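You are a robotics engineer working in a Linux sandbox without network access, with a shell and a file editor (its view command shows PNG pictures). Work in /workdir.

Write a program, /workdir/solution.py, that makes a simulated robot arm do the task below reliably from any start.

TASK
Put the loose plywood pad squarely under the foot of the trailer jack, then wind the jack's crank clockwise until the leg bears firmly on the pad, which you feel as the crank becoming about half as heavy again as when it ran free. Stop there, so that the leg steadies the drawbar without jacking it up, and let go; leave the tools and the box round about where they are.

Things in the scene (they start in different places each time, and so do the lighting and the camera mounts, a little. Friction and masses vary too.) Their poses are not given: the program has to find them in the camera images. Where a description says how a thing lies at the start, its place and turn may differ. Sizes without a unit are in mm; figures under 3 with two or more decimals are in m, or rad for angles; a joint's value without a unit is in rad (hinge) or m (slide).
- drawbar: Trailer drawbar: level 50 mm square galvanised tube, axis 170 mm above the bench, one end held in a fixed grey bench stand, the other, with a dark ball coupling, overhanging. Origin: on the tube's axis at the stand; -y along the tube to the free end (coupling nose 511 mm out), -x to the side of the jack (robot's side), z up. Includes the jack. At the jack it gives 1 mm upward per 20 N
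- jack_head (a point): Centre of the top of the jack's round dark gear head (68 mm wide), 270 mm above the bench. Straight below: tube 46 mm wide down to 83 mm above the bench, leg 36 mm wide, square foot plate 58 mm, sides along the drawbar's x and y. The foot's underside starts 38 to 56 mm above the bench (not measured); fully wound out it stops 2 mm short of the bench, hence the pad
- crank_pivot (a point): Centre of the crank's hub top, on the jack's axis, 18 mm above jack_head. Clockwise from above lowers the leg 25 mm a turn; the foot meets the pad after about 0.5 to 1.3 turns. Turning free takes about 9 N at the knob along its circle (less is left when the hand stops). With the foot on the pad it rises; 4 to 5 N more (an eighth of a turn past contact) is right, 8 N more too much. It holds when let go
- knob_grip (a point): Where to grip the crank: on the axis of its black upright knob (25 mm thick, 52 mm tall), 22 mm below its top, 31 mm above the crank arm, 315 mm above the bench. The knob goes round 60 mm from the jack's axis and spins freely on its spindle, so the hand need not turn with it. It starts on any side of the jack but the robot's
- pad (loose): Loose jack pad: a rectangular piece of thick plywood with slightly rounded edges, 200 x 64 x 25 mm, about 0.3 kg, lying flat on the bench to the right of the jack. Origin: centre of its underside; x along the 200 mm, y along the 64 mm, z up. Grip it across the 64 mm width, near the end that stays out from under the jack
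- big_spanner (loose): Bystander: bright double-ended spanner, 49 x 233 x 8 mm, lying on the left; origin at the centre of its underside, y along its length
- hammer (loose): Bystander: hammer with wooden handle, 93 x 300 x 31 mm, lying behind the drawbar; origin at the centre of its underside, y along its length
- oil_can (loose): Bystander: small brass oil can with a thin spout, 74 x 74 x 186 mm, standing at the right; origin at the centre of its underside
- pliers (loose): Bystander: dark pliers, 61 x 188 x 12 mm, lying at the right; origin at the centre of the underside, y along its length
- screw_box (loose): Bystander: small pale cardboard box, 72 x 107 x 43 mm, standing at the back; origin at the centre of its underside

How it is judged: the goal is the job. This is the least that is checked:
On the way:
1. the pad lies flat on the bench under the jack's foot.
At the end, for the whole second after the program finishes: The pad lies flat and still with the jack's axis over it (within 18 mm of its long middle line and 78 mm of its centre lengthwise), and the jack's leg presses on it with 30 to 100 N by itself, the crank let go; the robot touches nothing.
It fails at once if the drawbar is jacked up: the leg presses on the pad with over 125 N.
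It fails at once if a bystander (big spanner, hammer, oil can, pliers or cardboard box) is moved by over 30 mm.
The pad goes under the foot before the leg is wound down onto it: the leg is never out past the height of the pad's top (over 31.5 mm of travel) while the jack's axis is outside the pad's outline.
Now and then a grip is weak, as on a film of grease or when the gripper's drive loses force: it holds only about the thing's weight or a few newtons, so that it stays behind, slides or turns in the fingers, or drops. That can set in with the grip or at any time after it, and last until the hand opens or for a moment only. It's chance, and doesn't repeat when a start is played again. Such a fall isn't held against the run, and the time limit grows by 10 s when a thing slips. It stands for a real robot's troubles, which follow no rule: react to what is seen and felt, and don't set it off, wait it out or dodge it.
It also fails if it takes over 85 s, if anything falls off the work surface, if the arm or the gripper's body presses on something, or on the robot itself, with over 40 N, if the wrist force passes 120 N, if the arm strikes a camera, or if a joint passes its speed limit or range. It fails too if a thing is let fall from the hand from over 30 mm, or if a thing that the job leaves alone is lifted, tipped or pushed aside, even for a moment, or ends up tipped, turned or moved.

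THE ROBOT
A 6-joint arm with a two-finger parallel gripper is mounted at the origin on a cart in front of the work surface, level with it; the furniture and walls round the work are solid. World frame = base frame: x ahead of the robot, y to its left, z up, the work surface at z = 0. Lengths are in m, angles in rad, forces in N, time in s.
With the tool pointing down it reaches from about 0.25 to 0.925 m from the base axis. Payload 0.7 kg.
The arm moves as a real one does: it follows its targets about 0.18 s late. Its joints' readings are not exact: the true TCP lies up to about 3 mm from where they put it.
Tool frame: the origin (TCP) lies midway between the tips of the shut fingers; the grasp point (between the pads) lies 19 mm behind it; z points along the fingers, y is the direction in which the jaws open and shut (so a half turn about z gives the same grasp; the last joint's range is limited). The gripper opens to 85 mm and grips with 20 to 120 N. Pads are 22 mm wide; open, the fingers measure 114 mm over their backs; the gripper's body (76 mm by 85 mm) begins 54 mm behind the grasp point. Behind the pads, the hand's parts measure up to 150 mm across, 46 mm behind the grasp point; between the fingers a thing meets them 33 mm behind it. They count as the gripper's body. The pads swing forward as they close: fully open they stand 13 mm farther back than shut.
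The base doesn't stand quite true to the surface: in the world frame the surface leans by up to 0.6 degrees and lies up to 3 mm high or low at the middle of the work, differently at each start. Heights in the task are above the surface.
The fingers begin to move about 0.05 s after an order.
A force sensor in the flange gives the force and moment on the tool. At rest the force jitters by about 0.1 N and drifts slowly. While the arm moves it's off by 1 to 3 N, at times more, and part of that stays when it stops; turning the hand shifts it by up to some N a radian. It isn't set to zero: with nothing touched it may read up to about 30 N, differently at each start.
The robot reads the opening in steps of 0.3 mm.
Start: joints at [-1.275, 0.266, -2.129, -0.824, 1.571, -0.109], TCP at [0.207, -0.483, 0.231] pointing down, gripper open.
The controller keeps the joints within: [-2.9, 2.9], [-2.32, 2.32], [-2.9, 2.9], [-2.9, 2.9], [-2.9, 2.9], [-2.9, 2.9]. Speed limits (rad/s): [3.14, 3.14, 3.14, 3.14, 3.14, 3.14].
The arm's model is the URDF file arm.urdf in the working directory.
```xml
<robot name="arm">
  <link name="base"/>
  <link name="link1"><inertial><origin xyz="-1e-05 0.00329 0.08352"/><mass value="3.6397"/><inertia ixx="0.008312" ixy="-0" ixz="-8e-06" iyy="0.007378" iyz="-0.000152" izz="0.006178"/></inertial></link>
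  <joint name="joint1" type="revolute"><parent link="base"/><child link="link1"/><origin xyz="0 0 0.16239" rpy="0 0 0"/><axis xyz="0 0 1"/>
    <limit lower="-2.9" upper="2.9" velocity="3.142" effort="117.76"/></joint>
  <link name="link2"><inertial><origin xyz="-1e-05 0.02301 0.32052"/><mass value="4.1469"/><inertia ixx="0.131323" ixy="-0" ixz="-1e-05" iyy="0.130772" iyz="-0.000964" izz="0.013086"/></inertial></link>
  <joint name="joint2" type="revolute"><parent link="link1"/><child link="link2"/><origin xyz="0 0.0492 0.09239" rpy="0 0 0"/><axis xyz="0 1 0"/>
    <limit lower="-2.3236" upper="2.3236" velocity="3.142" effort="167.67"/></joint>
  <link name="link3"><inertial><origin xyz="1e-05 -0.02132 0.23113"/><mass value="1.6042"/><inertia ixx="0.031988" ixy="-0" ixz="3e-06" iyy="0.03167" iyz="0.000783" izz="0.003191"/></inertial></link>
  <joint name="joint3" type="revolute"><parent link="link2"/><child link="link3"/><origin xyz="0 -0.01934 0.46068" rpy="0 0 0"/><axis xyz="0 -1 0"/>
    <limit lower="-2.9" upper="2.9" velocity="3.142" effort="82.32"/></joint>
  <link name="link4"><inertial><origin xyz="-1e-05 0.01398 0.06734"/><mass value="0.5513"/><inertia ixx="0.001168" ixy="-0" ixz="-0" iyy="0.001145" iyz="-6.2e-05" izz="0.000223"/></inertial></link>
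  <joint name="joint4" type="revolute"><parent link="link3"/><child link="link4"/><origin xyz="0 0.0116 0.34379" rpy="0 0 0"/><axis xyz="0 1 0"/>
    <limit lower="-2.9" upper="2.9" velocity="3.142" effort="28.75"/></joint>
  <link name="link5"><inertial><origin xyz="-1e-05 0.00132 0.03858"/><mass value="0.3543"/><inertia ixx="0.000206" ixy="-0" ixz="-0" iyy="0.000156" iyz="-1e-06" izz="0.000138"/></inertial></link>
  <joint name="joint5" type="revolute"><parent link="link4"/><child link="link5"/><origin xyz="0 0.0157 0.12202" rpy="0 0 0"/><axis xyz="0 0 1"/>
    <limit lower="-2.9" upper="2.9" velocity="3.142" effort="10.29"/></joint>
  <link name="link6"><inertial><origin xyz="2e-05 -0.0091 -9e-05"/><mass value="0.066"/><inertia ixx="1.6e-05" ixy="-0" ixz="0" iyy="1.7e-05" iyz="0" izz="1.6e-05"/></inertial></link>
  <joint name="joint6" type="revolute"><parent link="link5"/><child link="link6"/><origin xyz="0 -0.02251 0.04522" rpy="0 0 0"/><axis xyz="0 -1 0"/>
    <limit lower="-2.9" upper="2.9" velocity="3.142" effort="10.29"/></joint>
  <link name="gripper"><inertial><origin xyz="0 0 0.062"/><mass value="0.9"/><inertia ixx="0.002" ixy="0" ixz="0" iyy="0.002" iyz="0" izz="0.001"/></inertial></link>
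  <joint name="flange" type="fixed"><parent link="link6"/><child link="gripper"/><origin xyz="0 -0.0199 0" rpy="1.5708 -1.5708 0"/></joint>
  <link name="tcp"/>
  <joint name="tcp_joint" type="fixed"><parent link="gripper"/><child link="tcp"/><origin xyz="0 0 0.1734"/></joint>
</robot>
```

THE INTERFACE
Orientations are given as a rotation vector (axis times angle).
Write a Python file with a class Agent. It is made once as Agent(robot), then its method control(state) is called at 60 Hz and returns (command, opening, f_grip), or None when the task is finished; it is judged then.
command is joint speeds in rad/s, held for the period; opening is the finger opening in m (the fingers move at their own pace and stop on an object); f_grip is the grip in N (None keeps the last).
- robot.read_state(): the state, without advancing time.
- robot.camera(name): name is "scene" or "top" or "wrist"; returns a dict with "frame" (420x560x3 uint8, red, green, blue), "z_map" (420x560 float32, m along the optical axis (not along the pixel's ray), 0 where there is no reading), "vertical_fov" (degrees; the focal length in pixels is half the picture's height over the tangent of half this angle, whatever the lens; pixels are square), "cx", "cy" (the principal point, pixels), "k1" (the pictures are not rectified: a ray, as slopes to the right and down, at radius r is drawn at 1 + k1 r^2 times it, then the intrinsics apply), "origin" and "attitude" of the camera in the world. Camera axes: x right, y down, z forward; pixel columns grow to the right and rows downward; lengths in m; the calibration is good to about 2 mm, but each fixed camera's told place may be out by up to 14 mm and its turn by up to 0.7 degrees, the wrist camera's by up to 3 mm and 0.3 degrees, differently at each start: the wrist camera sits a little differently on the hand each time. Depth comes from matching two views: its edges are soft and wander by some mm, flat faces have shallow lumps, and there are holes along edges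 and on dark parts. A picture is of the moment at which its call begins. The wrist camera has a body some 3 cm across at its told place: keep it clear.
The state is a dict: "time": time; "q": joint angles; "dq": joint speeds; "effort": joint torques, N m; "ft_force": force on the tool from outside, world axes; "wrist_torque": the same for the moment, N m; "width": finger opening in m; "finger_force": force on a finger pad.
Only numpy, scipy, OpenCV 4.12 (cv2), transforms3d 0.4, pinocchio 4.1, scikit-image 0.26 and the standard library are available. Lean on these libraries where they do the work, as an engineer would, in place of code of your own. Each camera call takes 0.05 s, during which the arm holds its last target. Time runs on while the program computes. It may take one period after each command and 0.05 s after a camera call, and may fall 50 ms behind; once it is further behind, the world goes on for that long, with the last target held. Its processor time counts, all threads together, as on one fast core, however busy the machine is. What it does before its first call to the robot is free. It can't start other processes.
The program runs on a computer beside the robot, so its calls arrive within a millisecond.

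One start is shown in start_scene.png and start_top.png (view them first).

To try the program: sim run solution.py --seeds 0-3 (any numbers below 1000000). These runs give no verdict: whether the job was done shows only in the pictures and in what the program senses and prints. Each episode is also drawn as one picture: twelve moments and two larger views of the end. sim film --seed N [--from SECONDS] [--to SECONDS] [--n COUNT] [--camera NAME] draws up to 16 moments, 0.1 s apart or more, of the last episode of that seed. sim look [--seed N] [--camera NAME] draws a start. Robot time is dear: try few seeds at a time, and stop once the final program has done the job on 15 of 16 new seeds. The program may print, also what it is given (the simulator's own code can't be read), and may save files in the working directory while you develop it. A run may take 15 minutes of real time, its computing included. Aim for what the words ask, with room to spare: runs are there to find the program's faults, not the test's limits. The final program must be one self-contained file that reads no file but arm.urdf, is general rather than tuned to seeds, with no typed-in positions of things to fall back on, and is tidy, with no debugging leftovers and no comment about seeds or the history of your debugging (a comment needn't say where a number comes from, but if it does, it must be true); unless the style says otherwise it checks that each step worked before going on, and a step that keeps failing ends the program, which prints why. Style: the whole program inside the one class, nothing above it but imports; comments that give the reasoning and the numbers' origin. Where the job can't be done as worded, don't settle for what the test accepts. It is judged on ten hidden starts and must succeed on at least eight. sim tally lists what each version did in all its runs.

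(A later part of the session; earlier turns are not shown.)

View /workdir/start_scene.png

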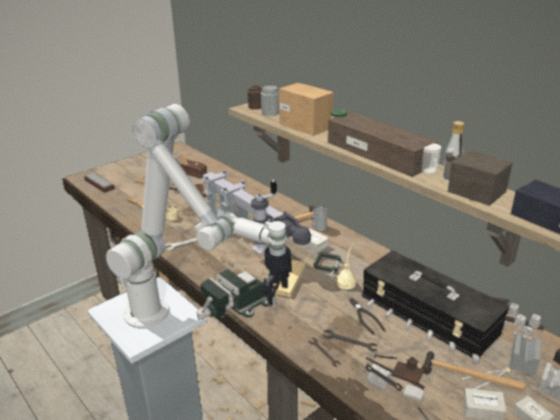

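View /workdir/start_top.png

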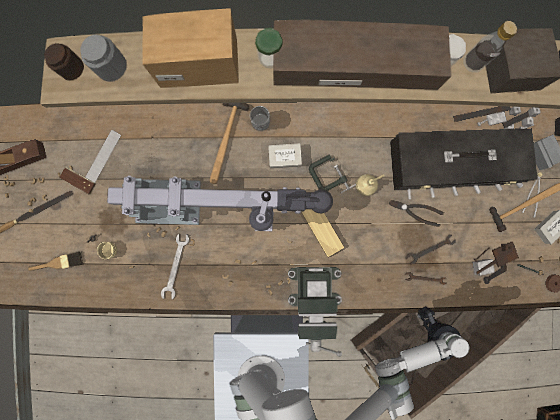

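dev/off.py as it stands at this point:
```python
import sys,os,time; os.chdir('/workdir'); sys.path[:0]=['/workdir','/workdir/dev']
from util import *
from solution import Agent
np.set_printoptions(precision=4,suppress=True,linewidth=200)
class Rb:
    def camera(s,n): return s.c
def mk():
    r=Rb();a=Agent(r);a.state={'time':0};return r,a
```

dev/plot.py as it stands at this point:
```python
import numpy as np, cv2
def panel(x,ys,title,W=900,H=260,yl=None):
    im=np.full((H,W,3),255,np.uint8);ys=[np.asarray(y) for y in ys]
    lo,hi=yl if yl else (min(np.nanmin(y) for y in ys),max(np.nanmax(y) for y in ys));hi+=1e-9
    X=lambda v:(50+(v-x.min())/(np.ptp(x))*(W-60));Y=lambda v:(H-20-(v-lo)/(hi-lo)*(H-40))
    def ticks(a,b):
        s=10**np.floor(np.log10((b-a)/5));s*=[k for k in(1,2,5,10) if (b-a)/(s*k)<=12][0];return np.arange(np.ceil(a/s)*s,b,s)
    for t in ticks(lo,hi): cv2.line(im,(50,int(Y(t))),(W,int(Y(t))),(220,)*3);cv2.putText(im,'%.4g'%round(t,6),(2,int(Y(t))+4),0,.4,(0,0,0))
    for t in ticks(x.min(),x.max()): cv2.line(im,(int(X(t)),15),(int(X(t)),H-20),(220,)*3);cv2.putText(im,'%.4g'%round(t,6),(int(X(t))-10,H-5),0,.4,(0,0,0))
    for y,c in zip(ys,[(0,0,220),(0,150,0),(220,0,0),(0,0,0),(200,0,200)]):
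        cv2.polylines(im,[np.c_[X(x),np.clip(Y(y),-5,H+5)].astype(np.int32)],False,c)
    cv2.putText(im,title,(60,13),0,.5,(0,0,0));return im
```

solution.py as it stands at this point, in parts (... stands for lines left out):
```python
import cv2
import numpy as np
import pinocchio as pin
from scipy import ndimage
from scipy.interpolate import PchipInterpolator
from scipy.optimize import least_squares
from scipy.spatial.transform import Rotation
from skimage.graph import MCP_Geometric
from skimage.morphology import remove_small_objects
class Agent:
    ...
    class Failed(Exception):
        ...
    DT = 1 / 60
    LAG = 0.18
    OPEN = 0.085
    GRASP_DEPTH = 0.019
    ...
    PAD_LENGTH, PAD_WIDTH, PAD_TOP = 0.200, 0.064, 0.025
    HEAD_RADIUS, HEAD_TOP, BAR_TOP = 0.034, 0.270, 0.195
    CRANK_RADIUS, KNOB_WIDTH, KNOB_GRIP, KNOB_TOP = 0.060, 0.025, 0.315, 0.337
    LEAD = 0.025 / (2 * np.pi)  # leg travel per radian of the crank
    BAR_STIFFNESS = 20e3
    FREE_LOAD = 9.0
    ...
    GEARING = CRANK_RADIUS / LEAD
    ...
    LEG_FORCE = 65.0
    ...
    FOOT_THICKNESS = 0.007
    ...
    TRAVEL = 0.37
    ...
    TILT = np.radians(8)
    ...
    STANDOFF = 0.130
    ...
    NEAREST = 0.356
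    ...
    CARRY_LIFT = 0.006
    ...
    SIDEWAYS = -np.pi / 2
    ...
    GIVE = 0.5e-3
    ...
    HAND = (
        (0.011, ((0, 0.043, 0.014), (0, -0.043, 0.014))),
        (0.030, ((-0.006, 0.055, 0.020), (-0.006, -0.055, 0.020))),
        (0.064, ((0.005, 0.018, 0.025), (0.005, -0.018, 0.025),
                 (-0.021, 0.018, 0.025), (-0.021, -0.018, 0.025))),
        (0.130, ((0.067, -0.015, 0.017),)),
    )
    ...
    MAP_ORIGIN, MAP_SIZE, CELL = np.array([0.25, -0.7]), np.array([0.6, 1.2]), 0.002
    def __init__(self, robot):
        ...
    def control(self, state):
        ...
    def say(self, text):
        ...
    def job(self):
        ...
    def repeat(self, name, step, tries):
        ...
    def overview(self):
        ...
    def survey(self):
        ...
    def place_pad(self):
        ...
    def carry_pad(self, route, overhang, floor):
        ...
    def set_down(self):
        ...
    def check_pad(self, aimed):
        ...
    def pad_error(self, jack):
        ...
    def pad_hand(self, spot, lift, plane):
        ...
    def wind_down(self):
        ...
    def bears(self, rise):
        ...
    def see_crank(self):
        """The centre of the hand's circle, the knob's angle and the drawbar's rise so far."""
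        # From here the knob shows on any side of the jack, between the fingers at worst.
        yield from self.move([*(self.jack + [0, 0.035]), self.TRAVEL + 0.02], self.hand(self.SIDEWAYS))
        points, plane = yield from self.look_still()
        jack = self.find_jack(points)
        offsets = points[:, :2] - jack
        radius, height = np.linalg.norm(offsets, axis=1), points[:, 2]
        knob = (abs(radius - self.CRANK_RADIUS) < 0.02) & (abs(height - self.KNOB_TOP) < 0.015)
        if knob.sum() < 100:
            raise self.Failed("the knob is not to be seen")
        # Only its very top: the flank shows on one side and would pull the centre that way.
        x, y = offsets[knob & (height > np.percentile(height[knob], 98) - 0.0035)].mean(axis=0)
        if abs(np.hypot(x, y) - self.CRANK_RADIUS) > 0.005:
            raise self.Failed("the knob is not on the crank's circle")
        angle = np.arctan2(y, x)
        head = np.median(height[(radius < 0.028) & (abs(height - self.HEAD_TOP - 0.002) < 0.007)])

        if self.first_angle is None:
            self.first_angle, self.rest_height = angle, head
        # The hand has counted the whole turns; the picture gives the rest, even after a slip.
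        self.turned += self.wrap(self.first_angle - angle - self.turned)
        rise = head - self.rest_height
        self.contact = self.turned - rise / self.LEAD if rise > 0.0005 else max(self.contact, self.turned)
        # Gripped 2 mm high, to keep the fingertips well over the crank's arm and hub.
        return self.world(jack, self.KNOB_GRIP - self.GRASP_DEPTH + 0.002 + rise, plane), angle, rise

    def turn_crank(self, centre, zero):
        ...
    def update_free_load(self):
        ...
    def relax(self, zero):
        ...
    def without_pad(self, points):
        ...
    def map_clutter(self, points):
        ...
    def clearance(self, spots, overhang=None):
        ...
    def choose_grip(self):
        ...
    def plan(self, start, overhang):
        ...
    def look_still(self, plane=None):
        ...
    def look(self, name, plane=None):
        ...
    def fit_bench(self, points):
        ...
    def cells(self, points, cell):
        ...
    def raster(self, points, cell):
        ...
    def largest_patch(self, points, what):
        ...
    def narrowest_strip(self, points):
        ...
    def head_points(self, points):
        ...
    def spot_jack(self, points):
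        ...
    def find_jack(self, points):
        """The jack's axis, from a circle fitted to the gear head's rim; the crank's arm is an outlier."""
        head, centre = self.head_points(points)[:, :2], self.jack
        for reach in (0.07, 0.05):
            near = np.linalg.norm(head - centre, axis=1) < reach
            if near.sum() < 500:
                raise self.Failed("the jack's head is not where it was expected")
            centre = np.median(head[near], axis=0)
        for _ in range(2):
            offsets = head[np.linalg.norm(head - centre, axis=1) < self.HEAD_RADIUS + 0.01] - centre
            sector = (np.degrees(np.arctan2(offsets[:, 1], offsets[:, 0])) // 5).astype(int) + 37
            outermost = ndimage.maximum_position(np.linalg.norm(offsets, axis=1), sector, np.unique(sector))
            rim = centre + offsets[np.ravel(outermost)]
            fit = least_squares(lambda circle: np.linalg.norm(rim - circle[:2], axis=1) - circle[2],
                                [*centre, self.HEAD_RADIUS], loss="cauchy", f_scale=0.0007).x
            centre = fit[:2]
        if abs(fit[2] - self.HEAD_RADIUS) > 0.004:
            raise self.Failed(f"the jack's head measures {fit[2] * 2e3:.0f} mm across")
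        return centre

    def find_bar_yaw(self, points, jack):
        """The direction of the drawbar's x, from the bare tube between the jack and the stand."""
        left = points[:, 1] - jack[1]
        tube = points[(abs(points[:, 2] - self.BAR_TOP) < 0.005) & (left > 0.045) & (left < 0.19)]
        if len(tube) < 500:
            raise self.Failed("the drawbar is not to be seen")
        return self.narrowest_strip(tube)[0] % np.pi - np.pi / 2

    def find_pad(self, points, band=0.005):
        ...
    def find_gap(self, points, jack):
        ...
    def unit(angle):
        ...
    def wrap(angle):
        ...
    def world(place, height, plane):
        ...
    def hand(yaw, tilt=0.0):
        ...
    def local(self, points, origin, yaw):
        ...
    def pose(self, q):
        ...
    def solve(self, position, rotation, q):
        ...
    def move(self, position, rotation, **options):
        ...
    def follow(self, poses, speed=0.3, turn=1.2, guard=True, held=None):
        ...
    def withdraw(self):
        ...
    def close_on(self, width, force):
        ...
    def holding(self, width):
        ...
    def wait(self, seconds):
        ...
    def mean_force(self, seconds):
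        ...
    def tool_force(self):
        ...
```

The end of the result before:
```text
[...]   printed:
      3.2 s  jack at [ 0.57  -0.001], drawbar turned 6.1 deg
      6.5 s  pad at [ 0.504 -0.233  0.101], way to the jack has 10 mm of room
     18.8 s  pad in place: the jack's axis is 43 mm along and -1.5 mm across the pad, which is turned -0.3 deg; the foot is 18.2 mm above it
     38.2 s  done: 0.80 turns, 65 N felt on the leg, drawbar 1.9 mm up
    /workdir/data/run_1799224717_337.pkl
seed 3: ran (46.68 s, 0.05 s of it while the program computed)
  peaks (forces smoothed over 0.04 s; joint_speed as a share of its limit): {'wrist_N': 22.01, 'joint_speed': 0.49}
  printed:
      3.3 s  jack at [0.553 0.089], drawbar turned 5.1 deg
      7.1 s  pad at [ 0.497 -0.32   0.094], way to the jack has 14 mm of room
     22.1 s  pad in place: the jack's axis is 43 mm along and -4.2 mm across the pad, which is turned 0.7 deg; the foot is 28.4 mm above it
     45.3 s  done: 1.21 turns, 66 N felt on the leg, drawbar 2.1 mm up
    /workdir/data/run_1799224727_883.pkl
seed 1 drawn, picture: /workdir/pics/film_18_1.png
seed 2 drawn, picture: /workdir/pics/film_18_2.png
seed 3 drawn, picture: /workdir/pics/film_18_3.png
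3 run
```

```bash
cd /workdir; cat > dev/p6.py <<'E'
from off import *
from plot import panel
n=int(sys.argv[1]);ims=[]
for f in sorted(glob.glob('data/run_*'))[-n:]:
    d=pickle.load(open(f,'rb'));L=d['log'];X=[];Y=[]
    if not d['traces']: continue
    for t0,c,z,tu,con,t1,free in d['traces']:
        l=L[(L[:,0]>=t0)&(L[:,0]<t1+.25)];p=np.array([fk(q)[0] for q in l[:,7:13]])-c;an=np.unwrap(np.arctan2(p[:,1],p[:,0]));F=l[:,13:16]-z
        load=-F[:,0]*np.sin(an)+F[:,1]*np.cos(an);rad=F[:,0]*np.cos(an)+F[:,1]*np.sin(an)
        X.append(np.degrees(tu+an[0]-an-d['traces'][0][4]));Y.append(np.c_[load,rad*.3+9,F[:,2]*.3+9,0*load+free,p[:,2]*1e3+9])
    X=np.concatenate(X);Y=np.vstack(Y);ims.append(panel(X,Y.T,f[-18:]+' final extra %.1f'%(Y[-8:,0].mean()-free),yl=(4,16),H=240))
ims+=[ims[0]*0]*(len(ims)%2)
cv2.imwrite('pics/a.png',np.vstack([np.hstack(ims[i:i+2]) for i in range(0,len(ims),2)]))
E
python3 dev/p6.py 3; cat > dev/p7.py <<'E'
from off import *
ims=[]
for f in sorted(glob.glob('data/run_*'))[-5:]:
    d=pickle.load(open(f,'rb'));r,a=mk();a.bar_yaw=d['bar_yaw'];a.jack=d['jack'];print(f)
    for k in (1,5,6):
        r.c=d['shots'][k][2];P,pl=a.look('wrist');j=a.find_jack(P);rad=np.linalg.norm(P[:,:2]-j,axis=1);m=(P[:,2]>.292)&(P[:,2]<.3)&(rad<.012);print(k,'jack',j,'nut',P[m,:2].mean(0)-j,'plane',pl)
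    r.c=d['shots'][5][2];P,pl=a.look('wrist');j=a.find_jack(P);a.pad=a.find_pad(P);L=a.local(P,j,a.bar_yaw)
    m=(abs(L).max(1)<.04)&(P[:,2]>.035)&(P[:,2]<.07)&(L[:,0]<-.02);h=np.median(P[m,2]);m&=abs(P[:,2]-h)<.002;e=np.percentile(L[m,1],[1,99])
    m2=(abs(P[:,2]-.025)<.005)&(abs(L[:,1])<.05)&(abs(L[:,0]+.06)<.02);e2=np.percentile(L[m2,1],[1,99])
    print('foot',e,e.mean(),'pad',e2,e2.mean(),np.array(a.pad_error(j)))
    # colour picture, rectified on the pad's top and on the foot's top
    c=r.c;Rm=Ro.from_rotvec(c['attitude']).as_matrix();fo=210/np.tan(np.radians(c['vertical_fov'])/2);row=[]
    for hh in(.025,h):
        gx,gy=np.meshgrid(np.linspace(.02,-.08,400),np.linspace(.05,-.05,400),indexing='ij');xy=j+gx[...,None]*a.unit(a.bar_yaw)+gy[...,None]*a.unit(a.bar_yaw+np.pi/2)
        W=np.dstack([xy-hh*pl[:2],xy@pl[:2]+pl[2]+hh]);C=(W-c['origin'])@Rm;s=C[...,:2]/C[...,2:];s*=1+c['k1']*(s**2).sum(-1,keepdims=True)
        im=cv2.remap(c['frame'][...,::-1],(s[...,0]*fo+c['cx']).astype('f4'),(s[...,1]*fo+c['cy']).astype('f4'),cv2.INTER_CUBIC);w=128 if hh==.025 else 116
        im[::4,200-w]=im[::4,200+w]=(0,0,255);row.append(im)
    row.append(cv2.resize(d['shots'][4][2]['frame'][:400,30:430,::-1],(400,400)));ims.append(np.vstack(row))
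cv2.imwrite('pics/b.png',np.hstack(ims))
E
python3 dev/p7.py
```

View /workdir/pics/a.png

View /workdir/pics/b.png

```text
data/run_1799224210_102.pkl
1 jack [0.5831 0.0106] nut [-0.0012  0.0005] plane [0.001  0.0109 0.003 ]
5 jack [0.5809 0.0081] nut [0.0013 0.0011] plane [ 0.0074  0.008  -0.0004]
6 jack [0.5831 0.0094] nut [-0.0002  0.0002] plane [ 0.0079  0.0086 -0.0012]
foot [-0.0255  0.027 ] 0.0007695445811173301 pad [-0.0265  0.0329] 0.003183657702878753 [ 0.0423 -0.0037  0.0063]
data/run_1799224410_839.pkl
1 jack [0.5572 0.0727] nut [-0.0014  0.0005] plane [ 0.0018  0.0096 -0.0021]
5 jack [0.5493 0.0678] nut [0.0017 0.0007] plane [ 0.0032  0.0104 -0.0028]
6 jack [0.5515 0.0689] nut [0.     0.0001] plane [ 0.0032  0.0102 -0.0028]
foot [-0.0252  0.0271] 0.000939175735885079 pad [-0.027   0.0326] 0.002801794114202673 [ 0.0416 -0.002  -0.0123]
data/run_1799224717_337.pkl
1 jack [ 0.5704 -0.001 ] nut [-0.0017  0.0002] plane [ 0.0038  0.0057 -0.0032]
5 jack [ 0.5661 -0.0015] nut [0.0016 0.001 ] plane [ 0.003   0.0085 -0.0029]
6 jack [ 0.568  -0.0008] nut [0.0001 0.0011] plane [ 0.0031  0.0086 -0.0028]
foot [-0.0254  0.0274] 0.0009904759663577935 pad [-0.0283  0.0315] 0.0016263171817085895 [ 0.0433 -0.0015 -0.0057]
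data/run_1799224723_348.pkl
1 jack [0.6017 0.0895] nut [-0.0009 -0.    ] plane [-0.0071  0.0027  0.0045]
5 jack [0.6012 0.0847] nut [0.0015 0.0007] plane [-0.0037  0.0031  0.0025]
6 jack [0.6036 0.0851] nut [-0.0001  0.001 ] plane [-0.0034  0.0031  0.0022]
foot [-0.0253  0.0257] 0.00019321737431709195 pad [-0.028   0.0308] 0.0013817743848914144 [ 0.0421 -0.0026  0.0111]
data/run_1799224727_883.pkl
1 jack [0.5532 0.089 ] nut [-0.0016  0.0005] plane [ 0.0104  0.0069 -0.0068]
5 jack [0.5492 0.0847] nut [0.001  0.0015] plane [ 0.0159  0.0065 -0.0095]
6 jack [0.5515 0.0852] nut [-0.0005  0.0013] plane [ 0.016   0.0063 -0.0098]
foot [-0.0252  0.0268] 0.0007720807836370872 pad [-0.0261  0.033 ] 0.0034375831035649215 [ 0.043  -0.0042  0.0126]
```

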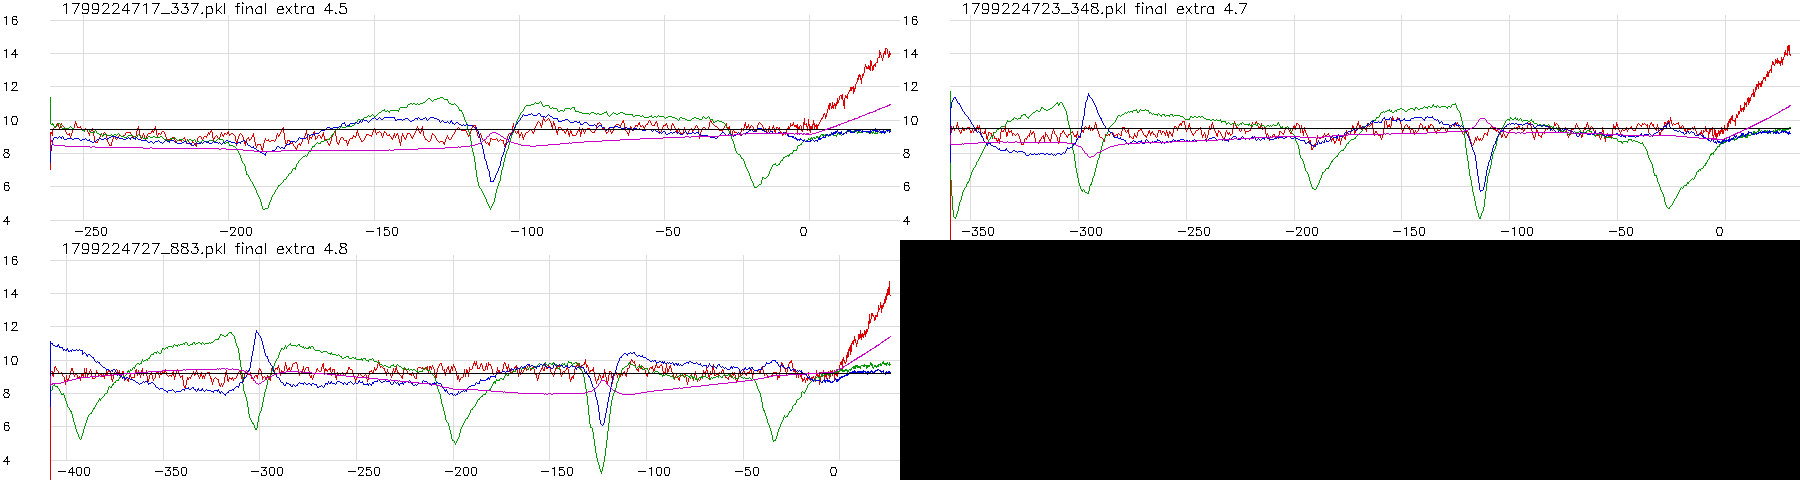

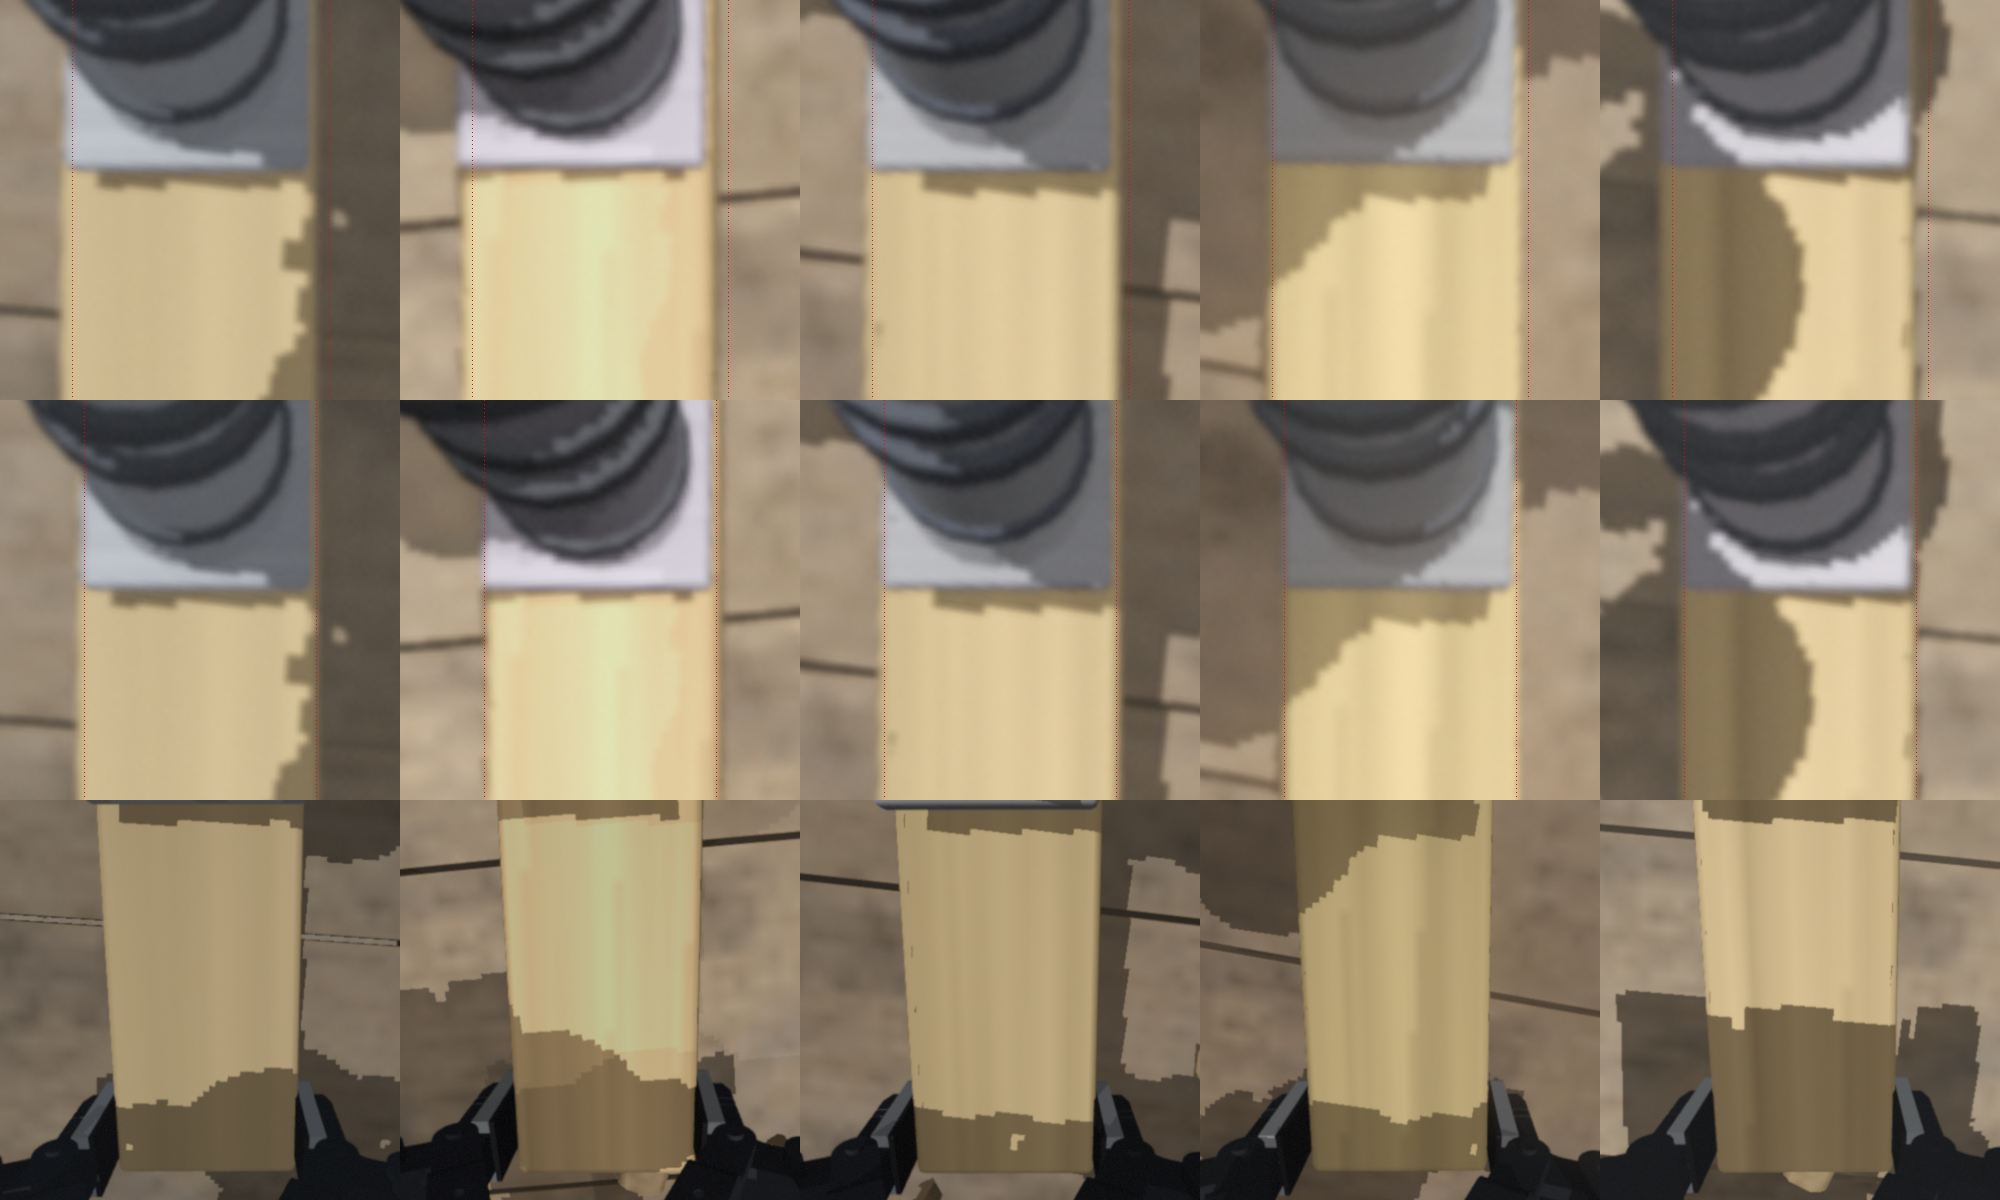

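```bash
cd /workdir; python3 - <<'E'
s=open('solution.py').read()
s=s.replace('''            raise self.Failed(f"the jack's head measures {fit[2] * 2e3:.0f} mm across")
        return centre
''','''            raise self.Failed(f"the jack's head measures {fit[2] * 2e3:.0f} mm across")
        # The rim reads a millimetre or so towards the camera; the top of the hub does not.
        hub = (np.linalg.norm(points[:, :2] - centre, axis=1) < 0.016) & (points[:, 2] > self.HEAD_TOP + 0.012)
        return self.summit(points[hub], "crank's hub")

    def summit(self, points, what):
        """The centre of a round thing's very top. Its flank shows on one side only, so is left out."""
        if len(points) < 100:
            raise self.Failed(f"the {what} is not to be seen")
        return points[points[:, 2] > np.percentile(points[:, 2], 98) - 0.0035, :2].mean(axis=0)
''')
s=s.replace('''        offsets = points[:, :2] - jack
        radius, height = np.linalg.norm(offsets, axis=1), points[:, 2]
''','''        radius, height = np.linalg.norm(points[:, :2] - jack, axis=1), points[:, 2]
''')
s=s.replace('''        if knob.sum() < 100:
            raise self.Failed("the knob is not to be seen")
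        # Only its very top: the flank shows on one side and would pull the centre that way.
        x, y = offsets[knob & (height > np.percentile(height[knob], 98) - 0.0035)].mean(axis=0)
''','''        x, y = self.summit(points[knob], "knob") - jack
''')
open('solution.py','w').write(s)
E
python3 dev/p7.py | grep foot
cat > dev/fault.py <<'E'


_Logged = Agent
class Agent(_Logged):
    """Injects grease-like slips: the fingers are eased off while the readings still look normal."""
    def control(s, st):
        s._done=getattr(s,'_done',{});s._on=getattr(s,'_on',None)
        if s._on: st=dict(st,width=s._on[0],finger_force=s._on[1])
        r=super().control(st)
        if r is None: return r
        held=st['finger_force']>50
        s._t=getattr(s,'_t',0)+1/60 if held else 0
        late=abs(st['ft_force'].sum())*0+ (s._log[0][13]>0)
        if not s._on and held:
            if st['width']>0.05 and s._t>(3.0 if late else 2.2) and 'pad' not in s._done: s._done['pad']=1;s._on=(st['width'],st['finger_force'],st['time']+1.2,0.07);s.say('** pad fault')
            if st['width']<0.03 and s.contact and s.turned>s.contact+(0.25 if late else -2.0) and 'knob' not in s._done: s._done['knob']=1;s._on=(st['width'],st['finger_force'],st['time']+9,0.027);s.say('** knob fault')
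        if s._on:
            if s.opening>0.08 or st['time']>s._on[2]: s._on=None
            else: return r[0],s._on[3],r[2]
        return r
E
cat solution.py dev/tail.py dev/fault.py > dev/exp.py; sim run dev/exp.py --seeds 4; sim run dev/exp.py --seeds 6
```

```text
foot [-0.0264  0.0266] 8.752746068114992e-05 pad [-0.0274  0.032 ] 0.002288806809870713 [ 0.0437 -0.0028  0.0063]
foot [-0.0259  0.027 ] 0.0005194374887362574 pad [-0.0277  0.0318] 0.0020700765250140484 [ 0.0432 -0.0012 -0.0123]
foot [-0.0264  0.0268] 0.0002065792147184966 pad [-0.0291  0.0306] 0.0007724479183373149 [ 0.045  -0.0007 -0.0057]
foot [-0.0259  0.0258] -5.566716886050774e-05 pad [-0.0285  0.0306] 0.001050236902610668 [ 0.0436 -0.0023  0.0111]
foot [-0.0266  0.0258] -0.000398089547297642 pad [-0.0274  0.0317] 0.002145214042391097 [ 0.0442 -0.0029  0.0126]
seed 4: ran (58.1 s, 0.07 s of it while the program computed)
  peaks (forces smoothed over 0.04 s; joint_speed as a share of its limit): {'wrist_N': 28.76, 'joint_speed': 0.5}
  printed:
      3.4 s  jack at [0.509 0.111], drawbar turned -1.9 deg
      6.8 s  pad at [ 0.506 -0.167  0.334], way to the jack has 11 mm of room
     10.8 s  ** pad fault
     12.6 s  placing the pad: the grip gave way
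     18.2 s  pad at [ 0.471  0.014 -0.24 ], way to the jack has 13 mm of room
     29.3 s  pad in place: the jack's axis is 45 mm along and -3.8 mm across the pad, which is turned 0.3 deg; the foot is 20.5 mm above it
     40.6 s  ** knob fault
     40.8 s  winding the leg down: the knob slipped in the fingers
     56.8 s  done: 0.91 turns, 65 N felt on the leg, drawbar 2.1 mm up
    /workdir/data/run_1799224883_154.pkl
seed 4 drawn, picture: /workdir/pics/film_19_4.png
1 run
seed 6: ran (73.93 s, 0.2 s of it while the program computed)
  peaks (forces smoothed over 0.04 s; joint_speed as a share of its limit): {'wrist_N': 22.07, 'joint_speed': 0.49}
  printed:
      3.4 s  jack at [0.538 0.101], drawbar turned 0.7 deg
      6.9 s  pad at [ 0.52  -0.234  0.338], way to the jack has 8 mm of room
     11.4 s  placing the pad: the grip gave way
     16.0 s  pad at [ 0.521 -0.233  0.348], way to the jack has 7 mm of room
     20.1 s  placing the pad: the hand met something
     24.6 s  pad at [ 0.522 -0.233  0.357], way to the jack has 6 mm of room
     28.8 s  ** pad fault
     30.5 s  placing the pad: the grip gave way
     35.7 s  pad at [ 0.518 -0.031 -0.031], way to the jack has 17 mm of room
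     47.2 s  pad in place: the jack's axis is 45 mm along and -3.4 mm across the pad, which is turned 0.6 deg; the foot is 14.8 mm above it
     56.2 s  ** knob fault
     56.4 s  winding the leg down: the knob slipped in the fingers
     72.6 s  done: 0.68 turns, 66 N felt on the leg, drawbar 2.1 mm up
    /workdir/data/run_1799225004_987.pkl
seed 6 drawn, picture: /workdir/pics/film_20_6.png
1 run
```

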